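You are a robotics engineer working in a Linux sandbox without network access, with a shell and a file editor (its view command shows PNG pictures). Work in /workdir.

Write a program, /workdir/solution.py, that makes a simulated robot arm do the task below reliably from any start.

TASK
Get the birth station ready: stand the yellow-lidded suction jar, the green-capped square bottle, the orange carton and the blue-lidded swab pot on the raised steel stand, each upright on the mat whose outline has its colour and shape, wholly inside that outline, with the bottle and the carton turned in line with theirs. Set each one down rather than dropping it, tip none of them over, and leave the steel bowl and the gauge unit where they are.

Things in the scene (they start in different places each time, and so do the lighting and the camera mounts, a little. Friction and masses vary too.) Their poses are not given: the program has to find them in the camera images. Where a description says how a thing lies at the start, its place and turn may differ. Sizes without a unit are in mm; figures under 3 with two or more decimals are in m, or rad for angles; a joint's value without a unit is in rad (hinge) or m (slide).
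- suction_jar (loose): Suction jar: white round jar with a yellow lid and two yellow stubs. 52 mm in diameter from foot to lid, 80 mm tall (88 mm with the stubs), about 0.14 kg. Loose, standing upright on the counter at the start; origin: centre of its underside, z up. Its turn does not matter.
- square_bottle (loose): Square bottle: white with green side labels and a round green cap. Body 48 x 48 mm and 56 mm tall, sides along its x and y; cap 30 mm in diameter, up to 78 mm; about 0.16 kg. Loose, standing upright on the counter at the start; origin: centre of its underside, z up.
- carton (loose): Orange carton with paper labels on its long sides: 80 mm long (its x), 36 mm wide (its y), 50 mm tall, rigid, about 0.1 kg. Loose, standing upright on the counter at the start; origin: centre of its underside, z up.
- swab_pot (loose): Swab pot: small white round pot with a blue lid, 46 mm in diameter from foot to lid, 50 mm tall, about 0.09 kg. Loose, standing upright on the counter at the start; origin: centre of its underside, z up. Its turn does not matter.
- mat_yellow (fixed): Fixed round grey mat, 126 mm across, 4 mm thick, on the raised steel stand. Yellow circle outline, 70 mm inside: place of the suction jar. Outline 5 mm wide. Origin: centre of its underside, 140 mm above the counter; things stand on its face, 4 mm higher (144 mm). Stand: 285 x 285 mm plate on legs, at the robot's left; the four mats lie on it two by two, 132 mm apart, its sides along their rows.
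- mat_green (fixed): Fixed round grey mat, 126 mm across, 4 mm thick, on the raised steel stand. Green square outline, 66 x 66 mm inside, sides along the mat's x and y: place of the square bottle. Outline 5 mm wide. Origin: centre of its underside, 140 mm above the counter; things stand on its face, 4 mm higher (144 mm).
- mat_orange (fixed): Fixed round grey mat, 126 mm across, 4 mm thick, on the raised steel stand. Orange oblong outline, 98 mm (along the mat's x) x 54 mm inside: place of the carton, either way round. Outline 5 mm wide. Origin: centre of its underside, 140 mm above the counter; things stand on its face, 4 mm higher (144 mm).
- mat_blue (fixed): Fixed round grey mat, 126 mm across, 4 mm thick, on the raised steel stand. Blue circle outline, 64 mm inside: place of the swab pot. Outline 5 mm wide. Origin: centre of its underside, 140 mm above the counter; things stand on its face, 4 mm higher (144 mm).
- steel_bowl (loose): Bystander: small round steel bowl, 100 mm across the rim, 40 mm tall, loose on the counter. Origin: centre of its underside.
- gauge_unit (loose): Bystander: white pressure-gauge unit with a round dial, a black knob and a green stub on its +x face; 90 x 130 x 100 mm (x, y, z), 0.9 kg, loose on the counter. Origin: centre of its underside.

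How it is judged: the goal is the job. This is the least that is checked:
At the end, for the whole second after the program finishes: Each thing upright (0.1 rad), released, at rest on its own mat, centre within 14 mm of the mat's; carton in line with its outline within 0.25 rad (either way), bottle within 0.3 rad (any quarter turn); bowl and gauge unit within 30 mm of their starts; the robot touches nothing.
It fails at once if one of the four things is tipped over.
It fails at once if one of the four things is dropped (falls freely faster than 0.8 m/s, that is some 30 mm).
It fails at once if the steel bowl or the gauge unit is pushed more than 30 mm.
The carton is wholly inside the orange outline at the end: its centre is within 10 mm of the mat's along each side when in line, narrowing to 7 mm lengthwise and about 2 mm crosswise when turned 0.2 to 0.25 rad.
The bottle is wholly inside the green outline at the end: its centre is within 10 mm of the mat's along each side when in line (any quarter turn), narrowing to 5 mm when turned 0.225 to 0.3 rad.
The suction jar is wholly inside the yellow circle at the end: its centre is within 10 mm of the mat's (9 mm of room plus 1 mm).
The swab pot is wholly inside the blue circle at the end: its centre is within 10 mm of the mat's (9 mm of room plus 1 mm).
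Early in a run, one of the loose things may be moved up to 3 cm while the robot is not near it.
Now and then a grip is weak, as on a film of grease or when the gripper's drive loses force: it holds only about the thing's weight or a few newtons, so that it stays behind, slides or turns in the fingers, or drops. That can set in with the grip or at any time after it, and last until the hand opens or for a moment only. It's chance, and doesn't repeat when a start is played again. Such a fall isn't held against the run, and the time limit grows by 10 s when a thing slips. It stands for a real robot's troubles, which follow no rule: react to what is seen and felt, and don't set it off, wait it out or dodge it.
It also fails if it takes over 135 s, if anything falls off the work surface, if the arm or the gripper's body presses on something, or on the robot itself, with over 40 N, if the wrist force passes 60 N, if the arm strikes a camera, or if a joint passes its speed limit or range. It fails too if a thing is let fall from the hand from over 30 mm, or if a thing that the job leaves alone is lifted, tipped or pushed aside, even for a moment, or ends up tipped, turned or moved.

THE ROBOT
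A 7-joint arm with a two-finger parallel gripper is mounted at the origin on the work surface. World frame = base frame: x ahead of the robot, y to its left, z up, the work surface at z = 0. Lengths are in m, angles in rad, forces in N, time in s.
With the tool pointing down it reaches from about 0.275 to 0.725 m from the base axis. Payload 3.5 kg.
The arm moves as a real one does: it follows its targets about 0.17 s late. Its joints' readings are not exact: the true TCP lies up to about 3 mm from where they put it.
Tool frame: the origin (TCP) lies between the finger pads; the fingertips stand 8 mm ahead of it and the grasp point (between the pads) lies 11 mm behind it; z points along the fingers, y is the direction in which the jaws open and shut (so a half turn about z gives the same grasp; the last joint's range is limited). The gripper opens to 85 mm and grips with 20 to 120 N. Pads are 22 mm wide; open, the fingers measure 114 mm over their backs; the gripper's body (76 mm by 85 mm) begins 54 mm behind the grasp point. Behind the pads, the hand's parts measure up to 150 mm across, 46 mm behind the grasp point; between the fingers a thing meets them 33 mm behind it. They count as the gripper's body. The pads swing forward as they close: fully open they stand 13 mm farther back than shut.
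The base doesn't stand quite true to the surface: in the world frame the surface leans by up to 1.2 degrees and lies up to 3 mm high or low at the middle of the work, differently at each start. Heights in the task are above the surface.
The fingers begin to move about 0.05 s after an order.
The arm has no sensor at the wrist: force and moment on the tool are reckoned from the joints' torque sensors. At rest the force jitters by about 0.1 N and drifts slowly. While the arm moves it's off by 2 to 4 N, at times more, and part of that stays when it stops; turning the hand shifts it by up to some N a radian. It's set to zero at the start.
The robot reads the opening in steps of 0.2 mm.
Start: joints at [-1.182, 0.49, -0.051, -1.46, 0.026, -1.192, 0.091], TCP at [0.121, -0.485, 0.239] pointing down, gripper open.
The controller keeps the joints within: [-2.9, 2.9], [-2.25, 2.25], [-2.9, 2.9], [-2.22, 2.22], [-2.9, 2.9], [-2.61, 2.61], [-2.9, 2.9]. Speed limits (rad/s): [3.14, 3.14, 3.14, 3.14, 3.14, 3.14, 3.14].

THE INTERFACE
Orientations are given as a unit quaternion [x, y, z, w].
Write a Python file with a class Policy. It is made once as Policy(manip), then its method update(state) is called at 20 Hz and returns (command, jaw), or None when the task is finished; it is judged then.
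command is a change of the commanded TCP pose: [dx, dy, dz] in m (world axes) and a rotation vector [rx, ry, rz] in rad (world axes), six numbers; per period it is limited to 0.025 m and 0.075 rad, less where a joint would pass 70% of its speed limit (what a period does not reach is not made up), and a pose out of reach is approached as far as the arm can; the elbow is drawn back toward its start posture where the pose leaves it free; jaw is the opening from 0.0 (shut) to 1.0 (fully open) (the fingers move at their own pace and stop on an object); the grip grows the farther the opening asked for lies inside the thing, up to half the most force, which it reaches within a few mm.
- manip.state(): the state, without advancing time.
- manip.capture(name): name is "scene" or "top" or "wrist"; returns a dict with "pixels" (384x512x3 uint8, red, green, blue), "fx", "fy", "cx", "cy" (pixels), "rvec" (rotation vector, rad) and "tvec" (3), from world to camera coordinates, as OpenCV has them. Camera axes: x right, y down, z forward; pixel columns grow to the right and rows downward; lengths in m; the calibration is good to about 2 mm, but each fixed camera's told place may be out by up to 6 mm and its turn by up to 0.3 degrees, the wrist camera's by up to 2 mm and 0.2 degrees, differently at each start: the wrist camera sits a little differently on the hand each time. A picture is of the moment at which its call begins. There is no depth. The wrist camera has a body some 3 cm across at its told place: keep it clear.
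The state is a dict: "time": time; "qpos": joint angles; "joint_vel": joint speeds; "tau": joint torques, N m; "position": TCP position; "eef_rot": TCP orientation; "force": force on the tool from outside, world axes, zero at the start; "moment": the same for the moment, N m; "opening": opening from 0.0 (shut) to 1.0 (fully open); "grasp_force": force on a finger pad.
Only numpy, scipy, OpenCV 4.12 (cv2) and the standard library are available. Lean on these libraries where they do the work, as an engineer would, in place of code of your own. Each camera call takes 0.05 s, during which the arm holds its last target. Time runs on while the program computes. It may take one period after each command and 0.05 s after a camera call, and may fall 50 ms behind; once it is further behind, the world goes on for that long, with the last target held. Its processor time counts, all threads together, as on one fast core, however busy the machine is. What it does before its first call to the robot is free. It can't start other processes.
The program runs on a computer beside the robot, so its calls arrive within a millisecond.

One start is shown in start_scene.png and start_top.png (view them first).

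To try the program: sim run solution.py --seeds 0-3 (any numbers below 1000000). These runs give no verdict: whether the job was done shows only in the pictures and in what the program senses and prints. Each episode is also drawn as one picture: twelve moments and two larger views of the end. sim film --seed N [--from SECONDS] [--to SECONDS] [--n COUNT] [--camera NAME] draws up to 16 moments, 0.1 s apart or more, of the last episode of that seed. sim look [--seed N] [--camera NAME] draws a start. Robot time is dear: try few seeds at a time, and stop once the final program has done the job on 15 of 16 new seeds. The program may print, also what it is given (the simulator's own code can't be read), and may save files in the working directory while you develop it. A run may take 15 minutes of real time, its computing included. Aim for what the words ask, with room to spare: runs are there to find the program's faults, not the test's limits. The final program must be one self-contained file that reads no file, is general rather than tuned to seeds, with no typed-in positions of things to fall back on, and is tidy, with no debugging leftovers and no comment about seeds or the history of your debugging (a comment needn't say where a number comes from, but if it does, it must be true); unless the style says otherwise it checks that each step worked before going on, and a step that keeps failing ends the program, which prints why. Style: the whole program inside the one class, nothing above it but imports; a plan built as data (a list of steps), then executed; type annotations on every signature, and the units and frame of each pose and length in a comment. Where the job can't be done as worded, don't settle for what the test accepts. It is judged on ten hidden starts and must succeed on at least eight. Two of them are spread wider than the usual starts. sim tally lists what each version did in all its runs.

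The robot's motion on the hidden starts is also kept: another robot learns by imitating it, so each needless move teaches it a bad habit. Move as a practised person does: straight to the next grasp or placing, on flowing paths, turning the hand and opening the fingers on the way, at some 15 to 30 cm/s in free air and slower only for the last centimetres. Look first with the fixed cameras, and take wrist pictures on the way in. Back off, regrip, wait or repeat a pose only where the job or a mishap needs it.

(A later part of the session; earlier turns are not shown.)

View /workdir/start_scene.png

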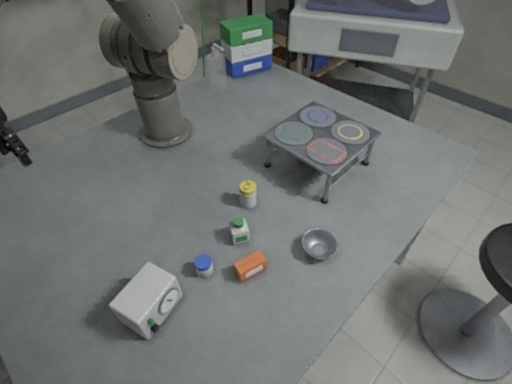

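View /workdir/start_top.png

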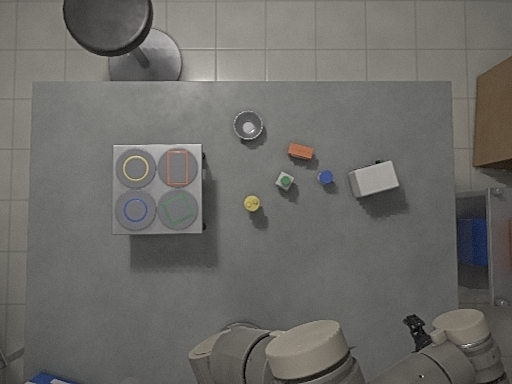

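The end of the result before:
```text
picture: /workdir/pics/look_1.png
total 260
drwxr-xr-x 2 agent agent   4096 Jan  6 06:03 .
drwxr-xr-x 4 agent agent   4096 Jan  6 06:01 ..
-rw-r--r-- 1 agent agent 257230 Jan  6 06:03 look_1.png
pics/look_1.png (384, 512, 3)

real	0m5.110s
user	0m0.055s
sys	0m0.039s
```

```bash
cd /workdir; mkdir -p looks; for s in $(seq 100 219); do f=$(sim look --seed $s --camera top | sed 's/picture: //'); mv $f looks/top_$s.png; done; ls looks | wc -l
```

```text
120
```

```bash
cd /workdir; cat > col.py <<'E'
import pickle,glob,cv2,numpy as np
fs=sorted(glob.glob('data/start_*.pkl'))
D=[pickle.load(open(f,'rb')) for f in fs]
def masks(px):
    g=np.median(px[::8,::8].reshape(-1,3).astype(np.float32)/(px[::8,::8].reshape(-1,3).mean(1,keepdims=True)+1),0)
    f=cv2.GaussianBlur(px.astype(np.float32),(0,0),0.7)/g
    hsv=cv2.cvtColor(f,cv2.COLOR_RGB2HSV)
    return hsv[...,0],hsv[...,1],hsv[...,1]*hsv[...,2]
out=[]
for d in D:
    h,s,c=masks(d['top']['pixels'])
    o=np.zeros(h.shape+(3,),np.uint8)
    for (lo,hi),col in zip([(0,30),(35,70),(95,170),(200,255)],[(0,100,255),(0,255,255),(0,255,0),(255,50,0)]):
        m=(h>lo)&(h<hi)
        o[m&(c>12)&(s>.12)]=np.array(col)//2
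        o[m&(c>28)&(s>.3)]=col
    out.append(cv2.resize(o[100:300,90:440],None,fx=1.7,fy=1.7))
cv2.imwrite('z.png',np.vstack([np.hstack(out[i:i+3]) for i in (0,3,6,9)]))
E
python3 col.py
```

View /workdir/z.png

```text
Traceback (most recent call last):
  File "/workdir/col.py", line 11, in <module>
    h,s,c=masks(d['top']['pixels'])
          ~~~~~^^^^^^^^^^^^^^^^^^^^
  File "/workdir/col.py", line 7, in masks
    hsv=cv2.cvtColor(f,cv2.COLOR_RGB2HSV)
cv2.error: OpenCV(4.12.0) /io/opencv/modules/imgproc/src/color.simd_helpers.hpp:94: error: (-2:Unspecified error) in function 'cv::impl::{anonymous}::CvtHelper<VScn, VDcn, VDepth, sizePolicy>::CvtHelper(cv::InputArray, cv::OutputArray, int) [with VScn = cv::impl::{anonymous}::Set<3, 4>; VDcn = cv::impl::{anonymous}::Set<3>; VDepth = cv::impl::{anonymous}::Set<0, 5>; cv::impl::{anonymous}::SizePolicy sizePolicy = cv::impl::<unnamed>::NONE; cv::InputArray = const cv::_InputArray&; cv::OutputArray = const cv::_OutputArray&]'
> Unsupported depth of input image:
>     'VDepth::contains(depth)'
> where
>     'depth' is 6 (CV_64F)
```

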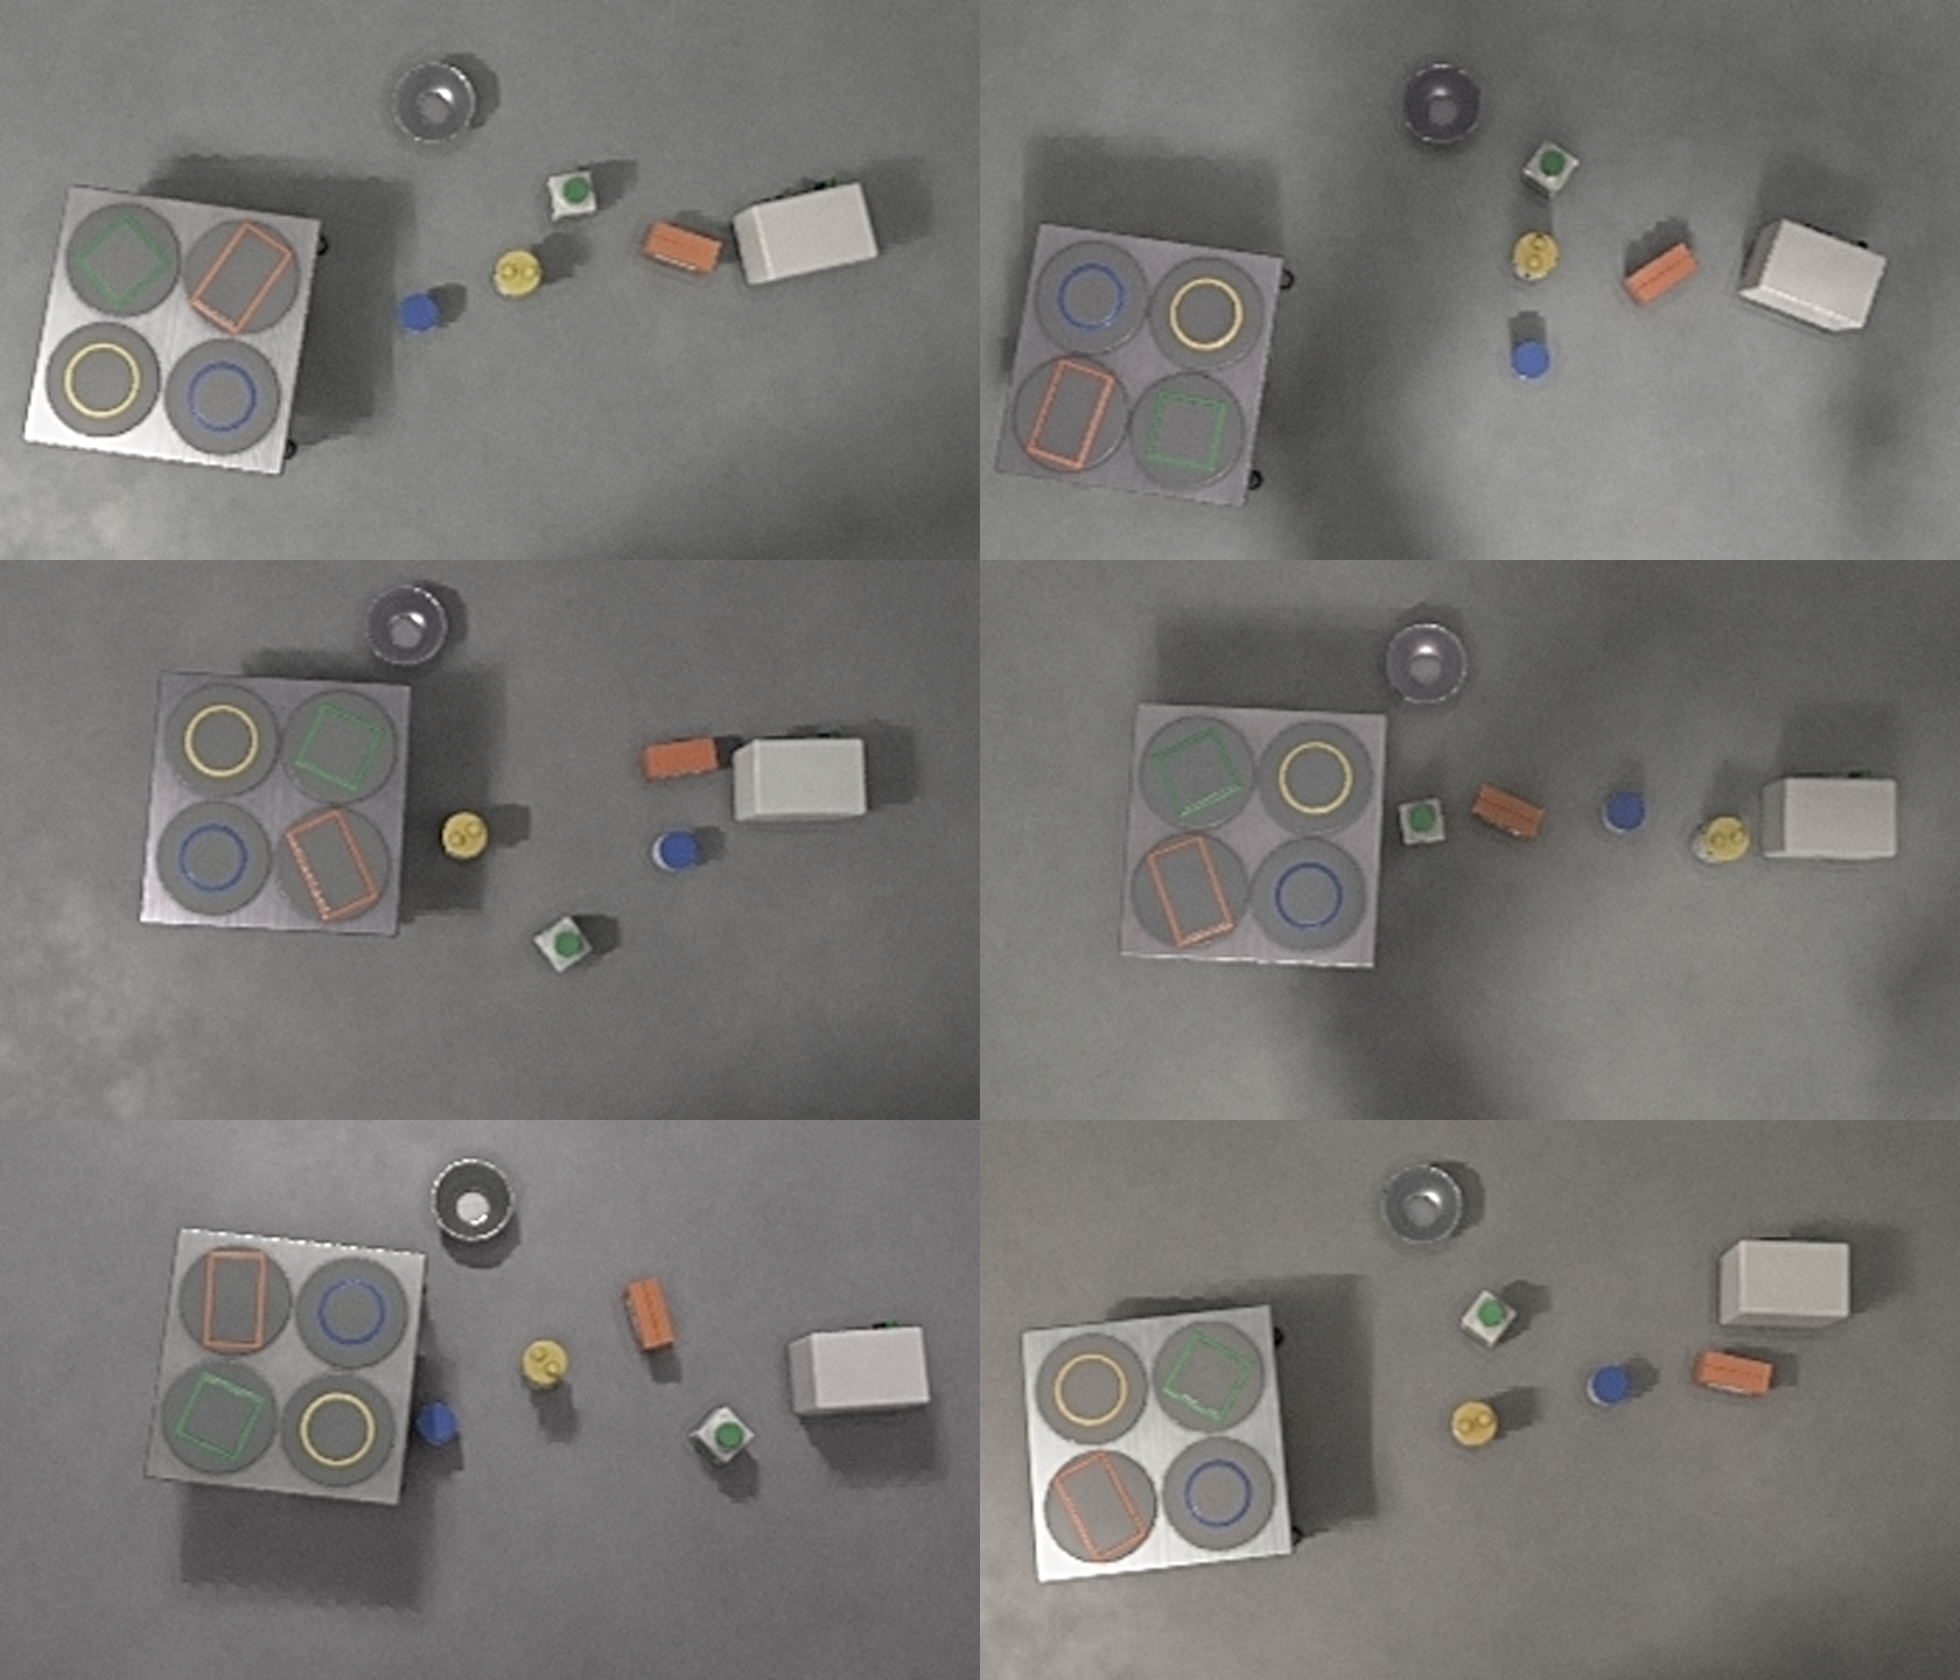

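```bash
cd /workdir; sed -i 's|0.7)/g|0.7)/g.astype(np.float32)|' col.py; python3 col.py; python3 -c "
import cv2,numpy as np
for k in range(2):
  ims=[cv2.imread(f'looks/top_{s}.png')[100:290,80:440].copy() for s in range(100+60*k,160+60*k)]
  for i,m in enumerate(ims): cv2.putText(m,str(100+60*k+i),(2,14),0,.5,(255,255,255))
  cv2.imwrite(f'l{k}.png',np.vstack([np.hstack(ims[i:i+6]) for i in range(0,60,6)]))
"
```

View /workdir/z.png

View /workdir/l0.png

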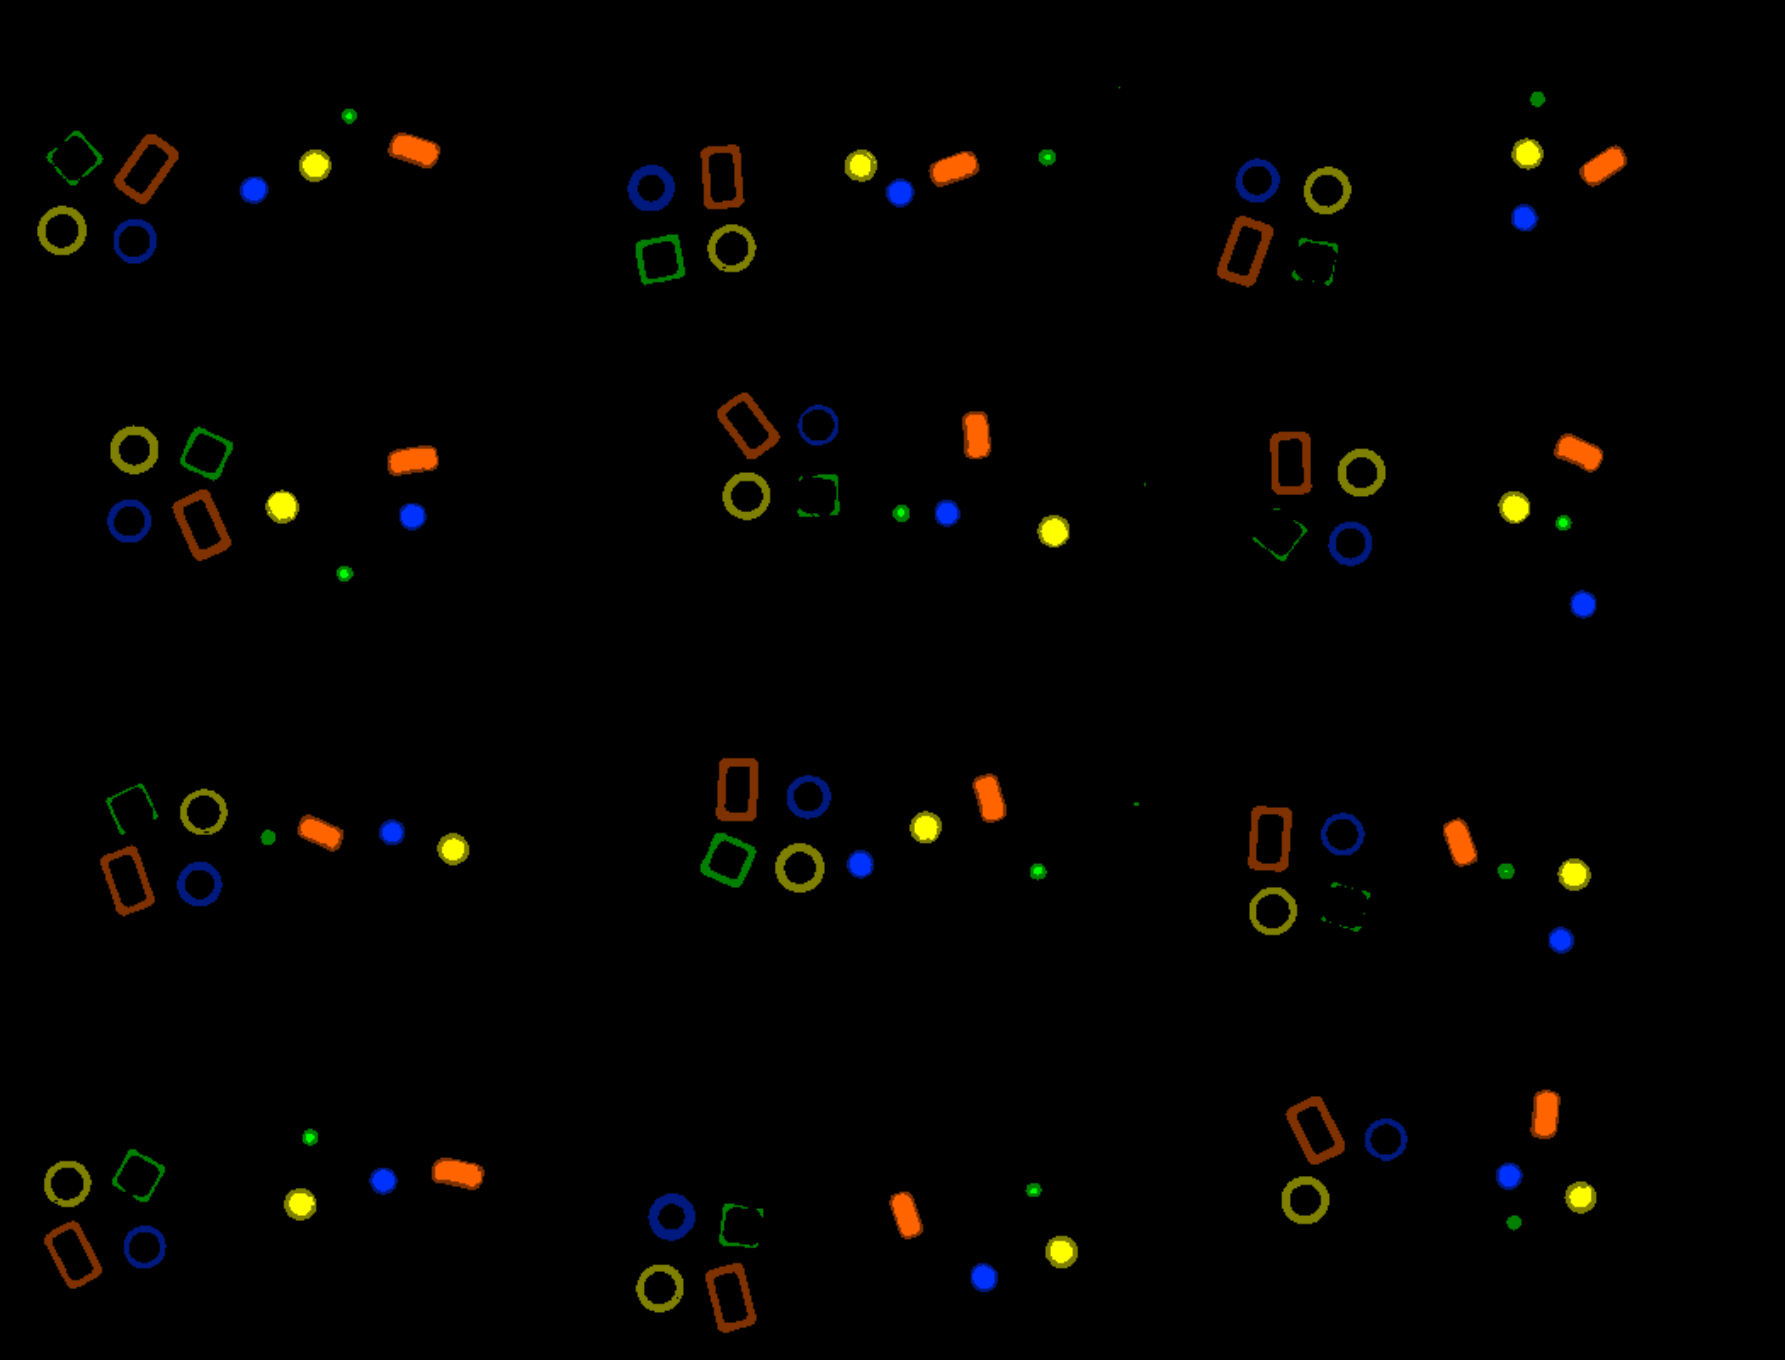

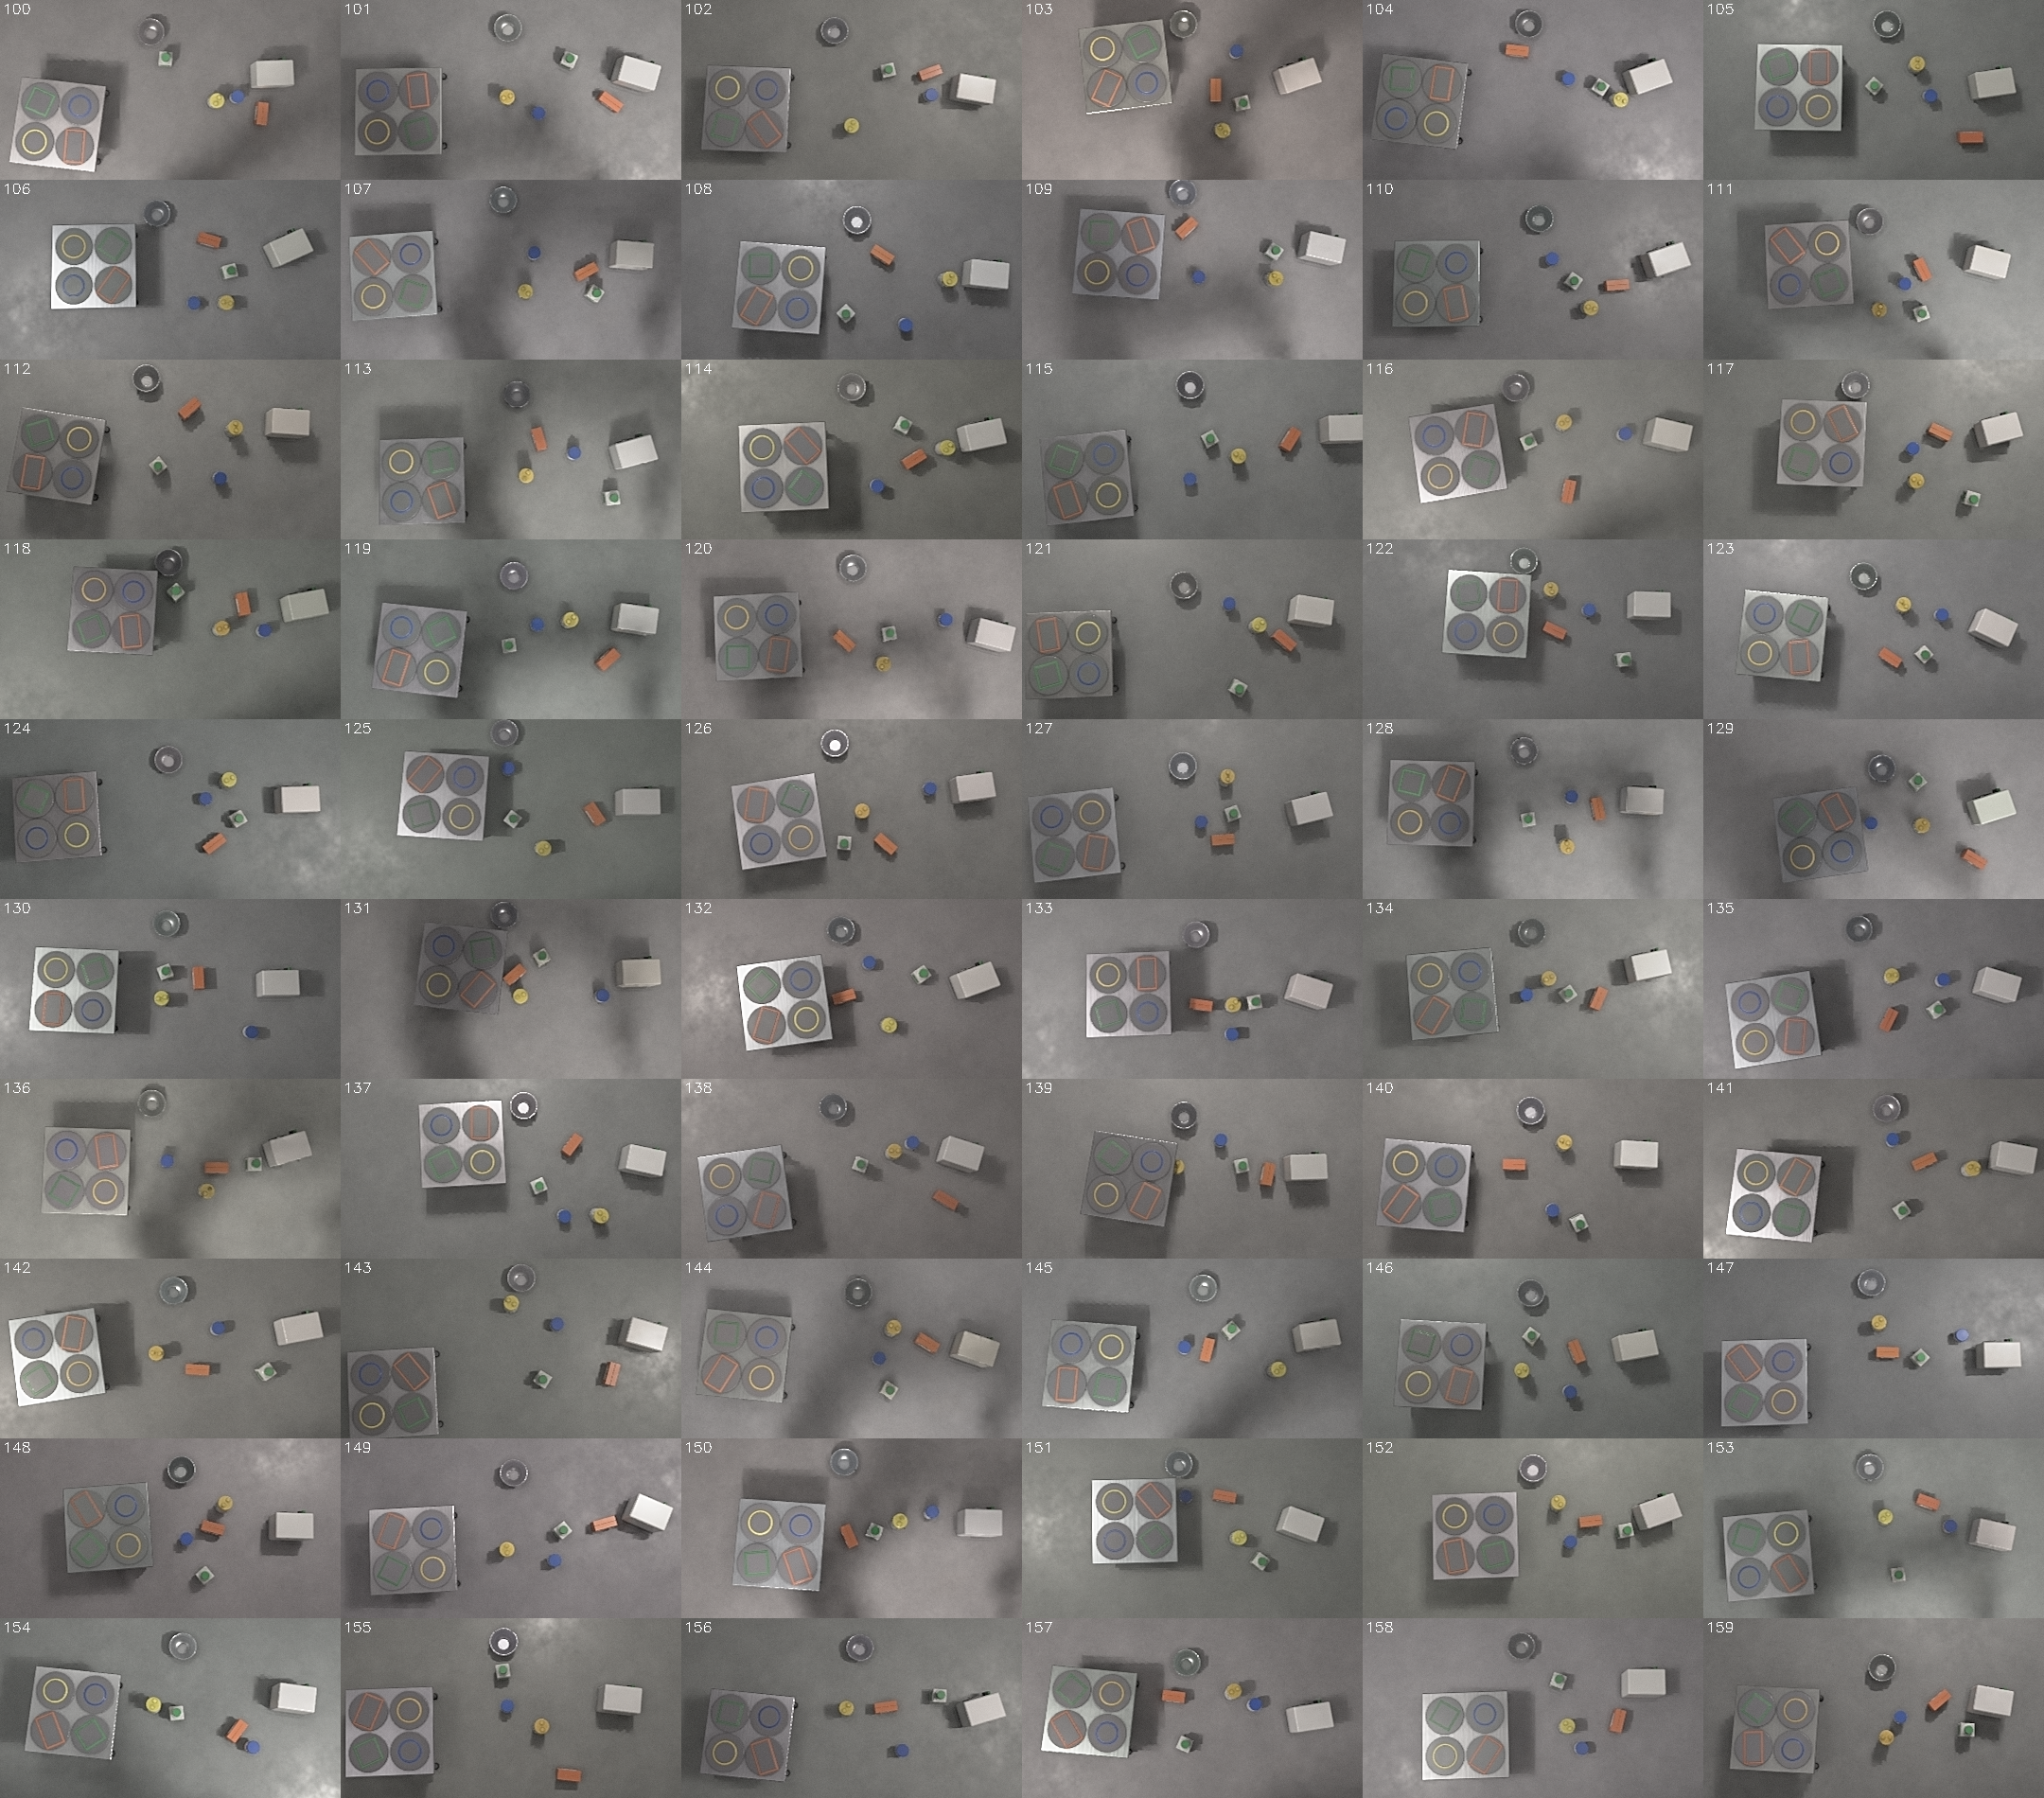

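View /workdir/l1.png

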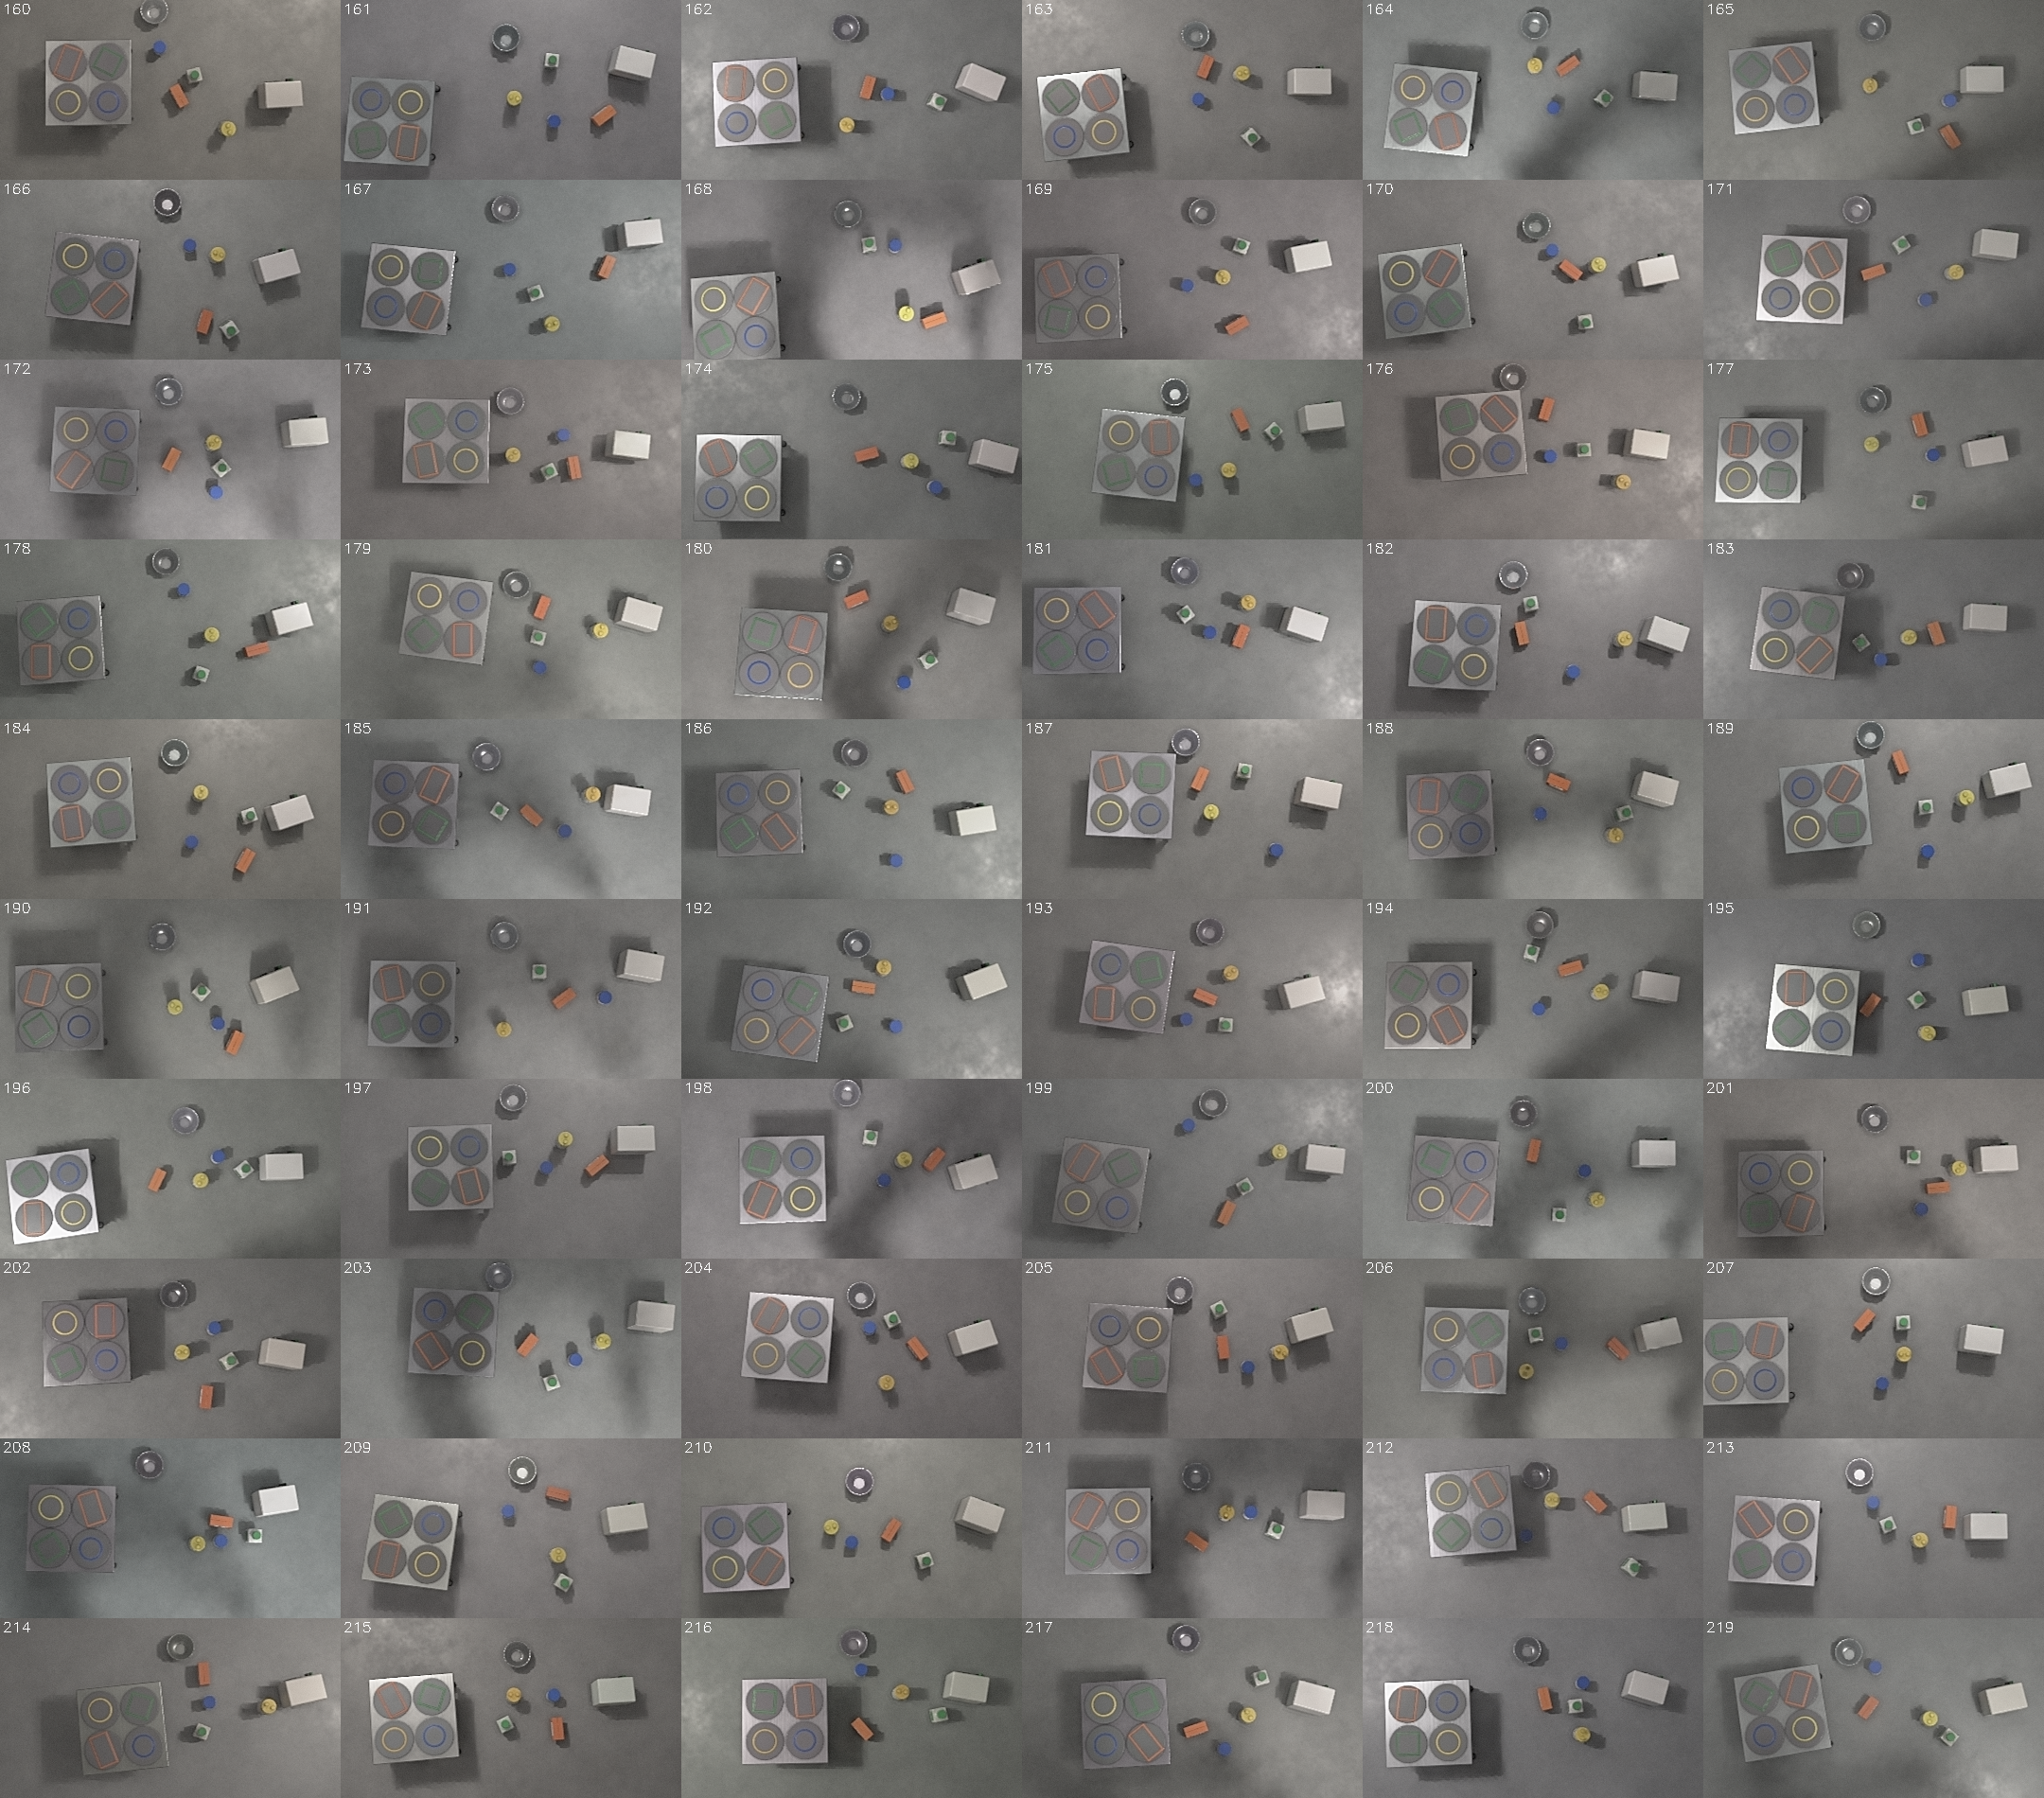

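```bash
cd /workdir; cat > probe2.py <<'E'
import numpy as np, pickle, cv2
from scipy.spatial.transform import Rotation as Ro
H={'o':(0,30),'y':(35,70),'g':(95,170),'b':(200,255)}
def mask(px,k,c0,s0):
    q=px[::8,::8].reshape(-1,3).astype(np.float32)+1
    g=np.median(q/q.mean(1,keepdims=True),0).astype(np.float32)
    hsv=cv2.cvtColor(cv2.GaussianBlur(px.astype(np.float32),(0,0),0.7)/g,cv2.COLOR_RGB2HSV)
    h,s=hsv[...,0],hsv[...,1]
    return ((h>H[k][0])&(h<H[k][1])&(s*hsv[...,2]>c0)&(s>s0)).astype(np.uint8)
def back(v,uv,z):
    R=cv2.Rodrigues(v['rvec'])[0]; c=-R.T@v['tvec']
    d=np.c_[(uv[:,0]-v['cx'])/v['fx'],(uv[:,1]-v['cy'])/v['fy'],np.ones(len(uv))]@R
    return c+d*((z-c[2])/d[:,2:])
def pts(v,m,z): return back(v,np.argwhere(m)[:,::-1].astype(float),z)[:,:2]
def rect(p):
    c,(w,h),a=cv2.minAreaRect((p*1000).astype(np.float32)); return np.array(c)/1000,np.radians(a if w>h else a+90)
class Policy:
    def __init__(s,m):
        s.m=m; s.log=[]; s.pics=[]; s.st=m.state(); s.p=s.st['position'].copy(); s.R=Ro.from_quat(s.st['eef_rot']); s.jaw=1.; s.tag=''
        s.g=s.run()
    def cap(s,c='wrist'):
        st=s.m.state(); v=s.m.capture(c); s.pics.append((s.tag,c,st,v)); return v
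    def update(s,st):
        s.st=st
        r=next(s.g,None)
        s.log.append((s.tag,st,s.p.copy(),s.R.as_quat(),s.jaw))
        if r is None: pickle.dump((s.log,s.pics),open('/workdir/data/p2.pkl','wb'))
        return r
    def cmd(s,p,R):
        d=np.r_[p-s.p,(R*s.R.inv()).as_rotvec()]; s.p=np.array(p); s.R=R; return d,s.jaw
    def wait(s,n):
        for _ in range(n): yield s.cmd(s.p,s.R)
    def go(s,p,yaw,v=.25,every=4):
        R=Ro.from_euler('z',yaw)*Ro.from_euler('x',np.pi); p0,R0=s.p,s.R; rv=(R*R0.inv()).as_rotvec()
        n=int(max(np.linalg.norm(p-p0)/v,np.linalg.norm(rv)/1.1)*1.57*20)+2
        for i in range(1,n+1):
            u=.5-.5*np.cos(np.pi*i/n)
            if i%every==0: s.cap()
            yield s.cmd(p0+u*(p-p0),Ro.from_rotvec(u*rv)*R0)
    def run(s):
        top=s.cap('top'); s.cap('scene')
        for k,zt,zg,sym in (('b',.05,.03,0),('y',.08,.062,0),('o',.05,.03,np.pi),('g',.078,.05,0)):
            P=pts(top,mask(top['pixels'],k,20,.25),zt); P=P[(P[:,0]>.25)&(P[:,0]<.75)&(P[:,1]>-.3)&(P[:,1]<.1)]
            if k=='g': P=P[np.linalg.norm(P-np.median(P,0),axis=1)<.03]
            c,a=rect(P); a=(a+np.pi/2)%np.pi-np.pi/2 if sym else 0.
            M=pts(top,mask(top['pixels'],k,11,.1),.144); M=M[(M[:,0]>.2)&(M[:,0]<.75)&(M[:,1]>.13)&(M[:,1]<.5)]
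            mc,ma=rect(M); ma=(ma+np.pi/2)%np.pi-np.pi/2 if sym else 0.
            print(k,c,a,mc,ma)
            s.tag=k+'_hover'; yield from s.go(np.r_[c,.2],a); yield from s.wait(8)
            v=s.cap(); P=pts(v,mask(v['pixels'],k,20,.25),zt); P=P[np.linalg.norm(P-c,axis=1)<(.06 if k!='g' else .025)]; c=rect(P)[0]; print(c)
            s.tag=k+'_down'; yield from s.go(np.r_[c,zg-.011],a,.2,3); yield from s.wait(8); s.cap()
            s.tag=k+'_close'; s.jaw=0.; yield from s.wait(20); s.cap()
            s.tag=k+'_lift'; yield from s.go(np.r_[c,.3],a)
            s.tag=k+'_carry'; yield from s.go(np.r_[mc,.3],ma)
            s.tag=k+'_lower'; yield from s.go(np.r_[mc,.144+zg-.011+.015],ma,.15,3); yield from s.wait(6); s.cap()
            s.tag=k+'_touch'; f0=s.st['force'][2]
            for i in range(40):
                if s.st['force'][2]-f0>8: break
                yield s.cmd(s.p-[0,0,.001],s.R)
            yield from s.wait(8); s.cap()
            s.tag=k+'_open'; s.jaw=1.; yield from s.wait(14); s.cap()
            s.tag=k+'_up'; yield from s.go(np.r_[mc,.3],ma); s.cap('top'); s.cap('scene')
E
sim run probe2.py --seeds 0; ls pics
```

```text
seed 0: stopped at 43.29 s: the force at the wrist passed 60 N (43.29 s)
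  peaks (forces smoothed over 0.04 s; joint_speed as a share of its limit): {'wrist_N': 60.62, 'joint_speed': 0.18}
  printed:
    b [0.51169507 0.00587694] 0.0 [0.41563654 0.21686818] 0.0
    [0.50122668 0.00173294]
    y [ 0.55659143 -0.11282256] 0.0 [0.43500577 0.34958551] 0.0
    [ 0.54731055 -0.11591606]
    o [ 0.5946615  -0.28126602] -0.02546314897251989 [0.54753302 0.19770514] -0.6032890109499309
    [ 0.5841936  -0.30615082]
seed 0 drawn, picture: /workdir/pics/film_13_0.png
1 run
film_13_0.png
look_1.png
```

View /workdir/pics/film_13_0.png

```bash
cd /workdir; ls data | tail -2
```

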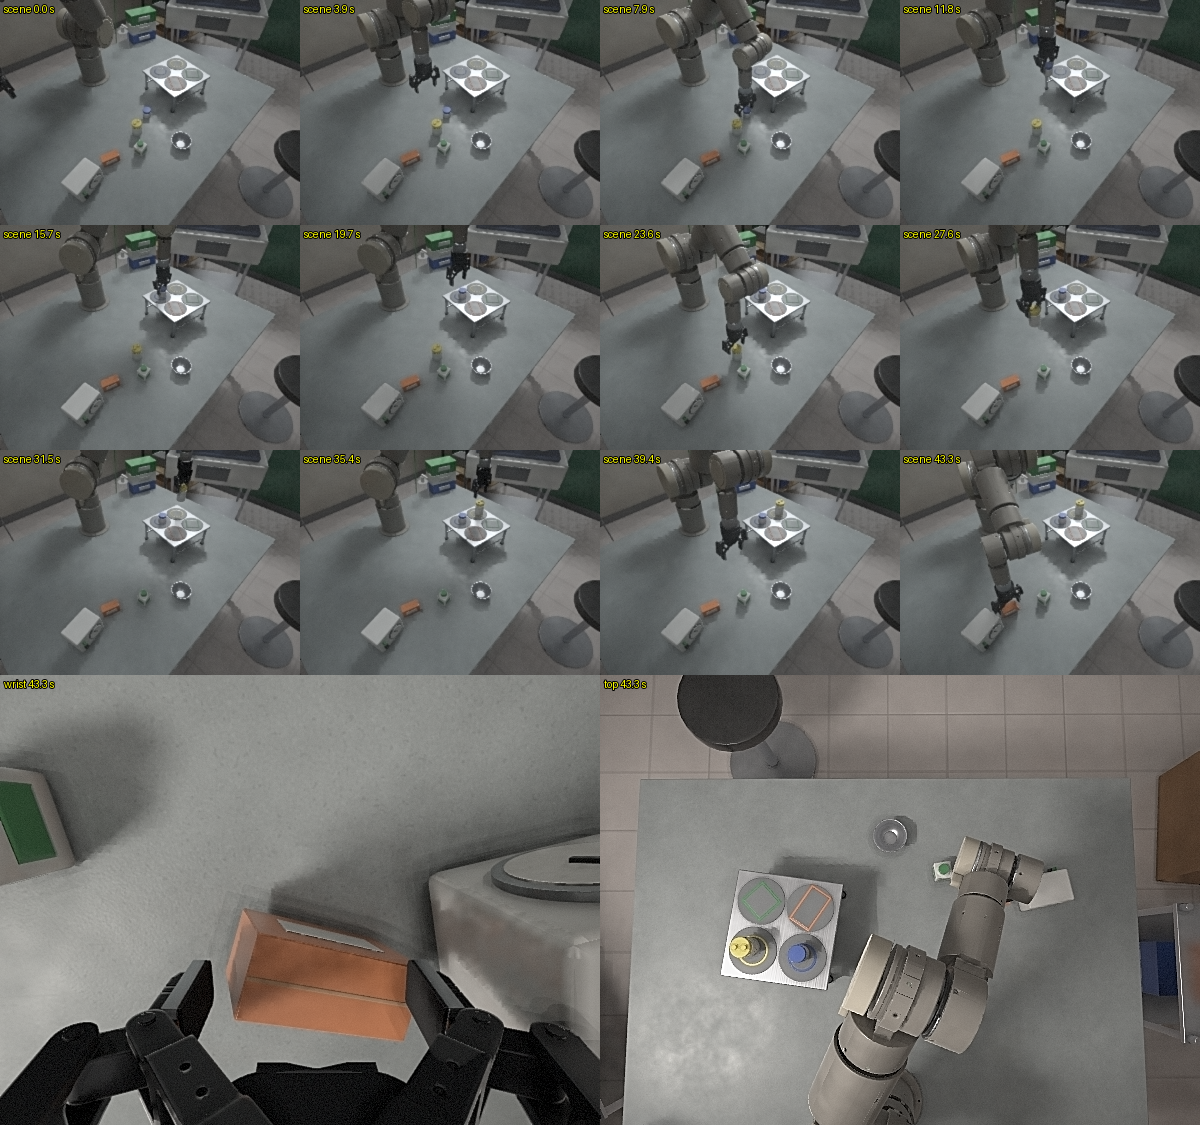

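```text
start_1799215246903534219.pkl
start_1799215246943228077.pkl
```

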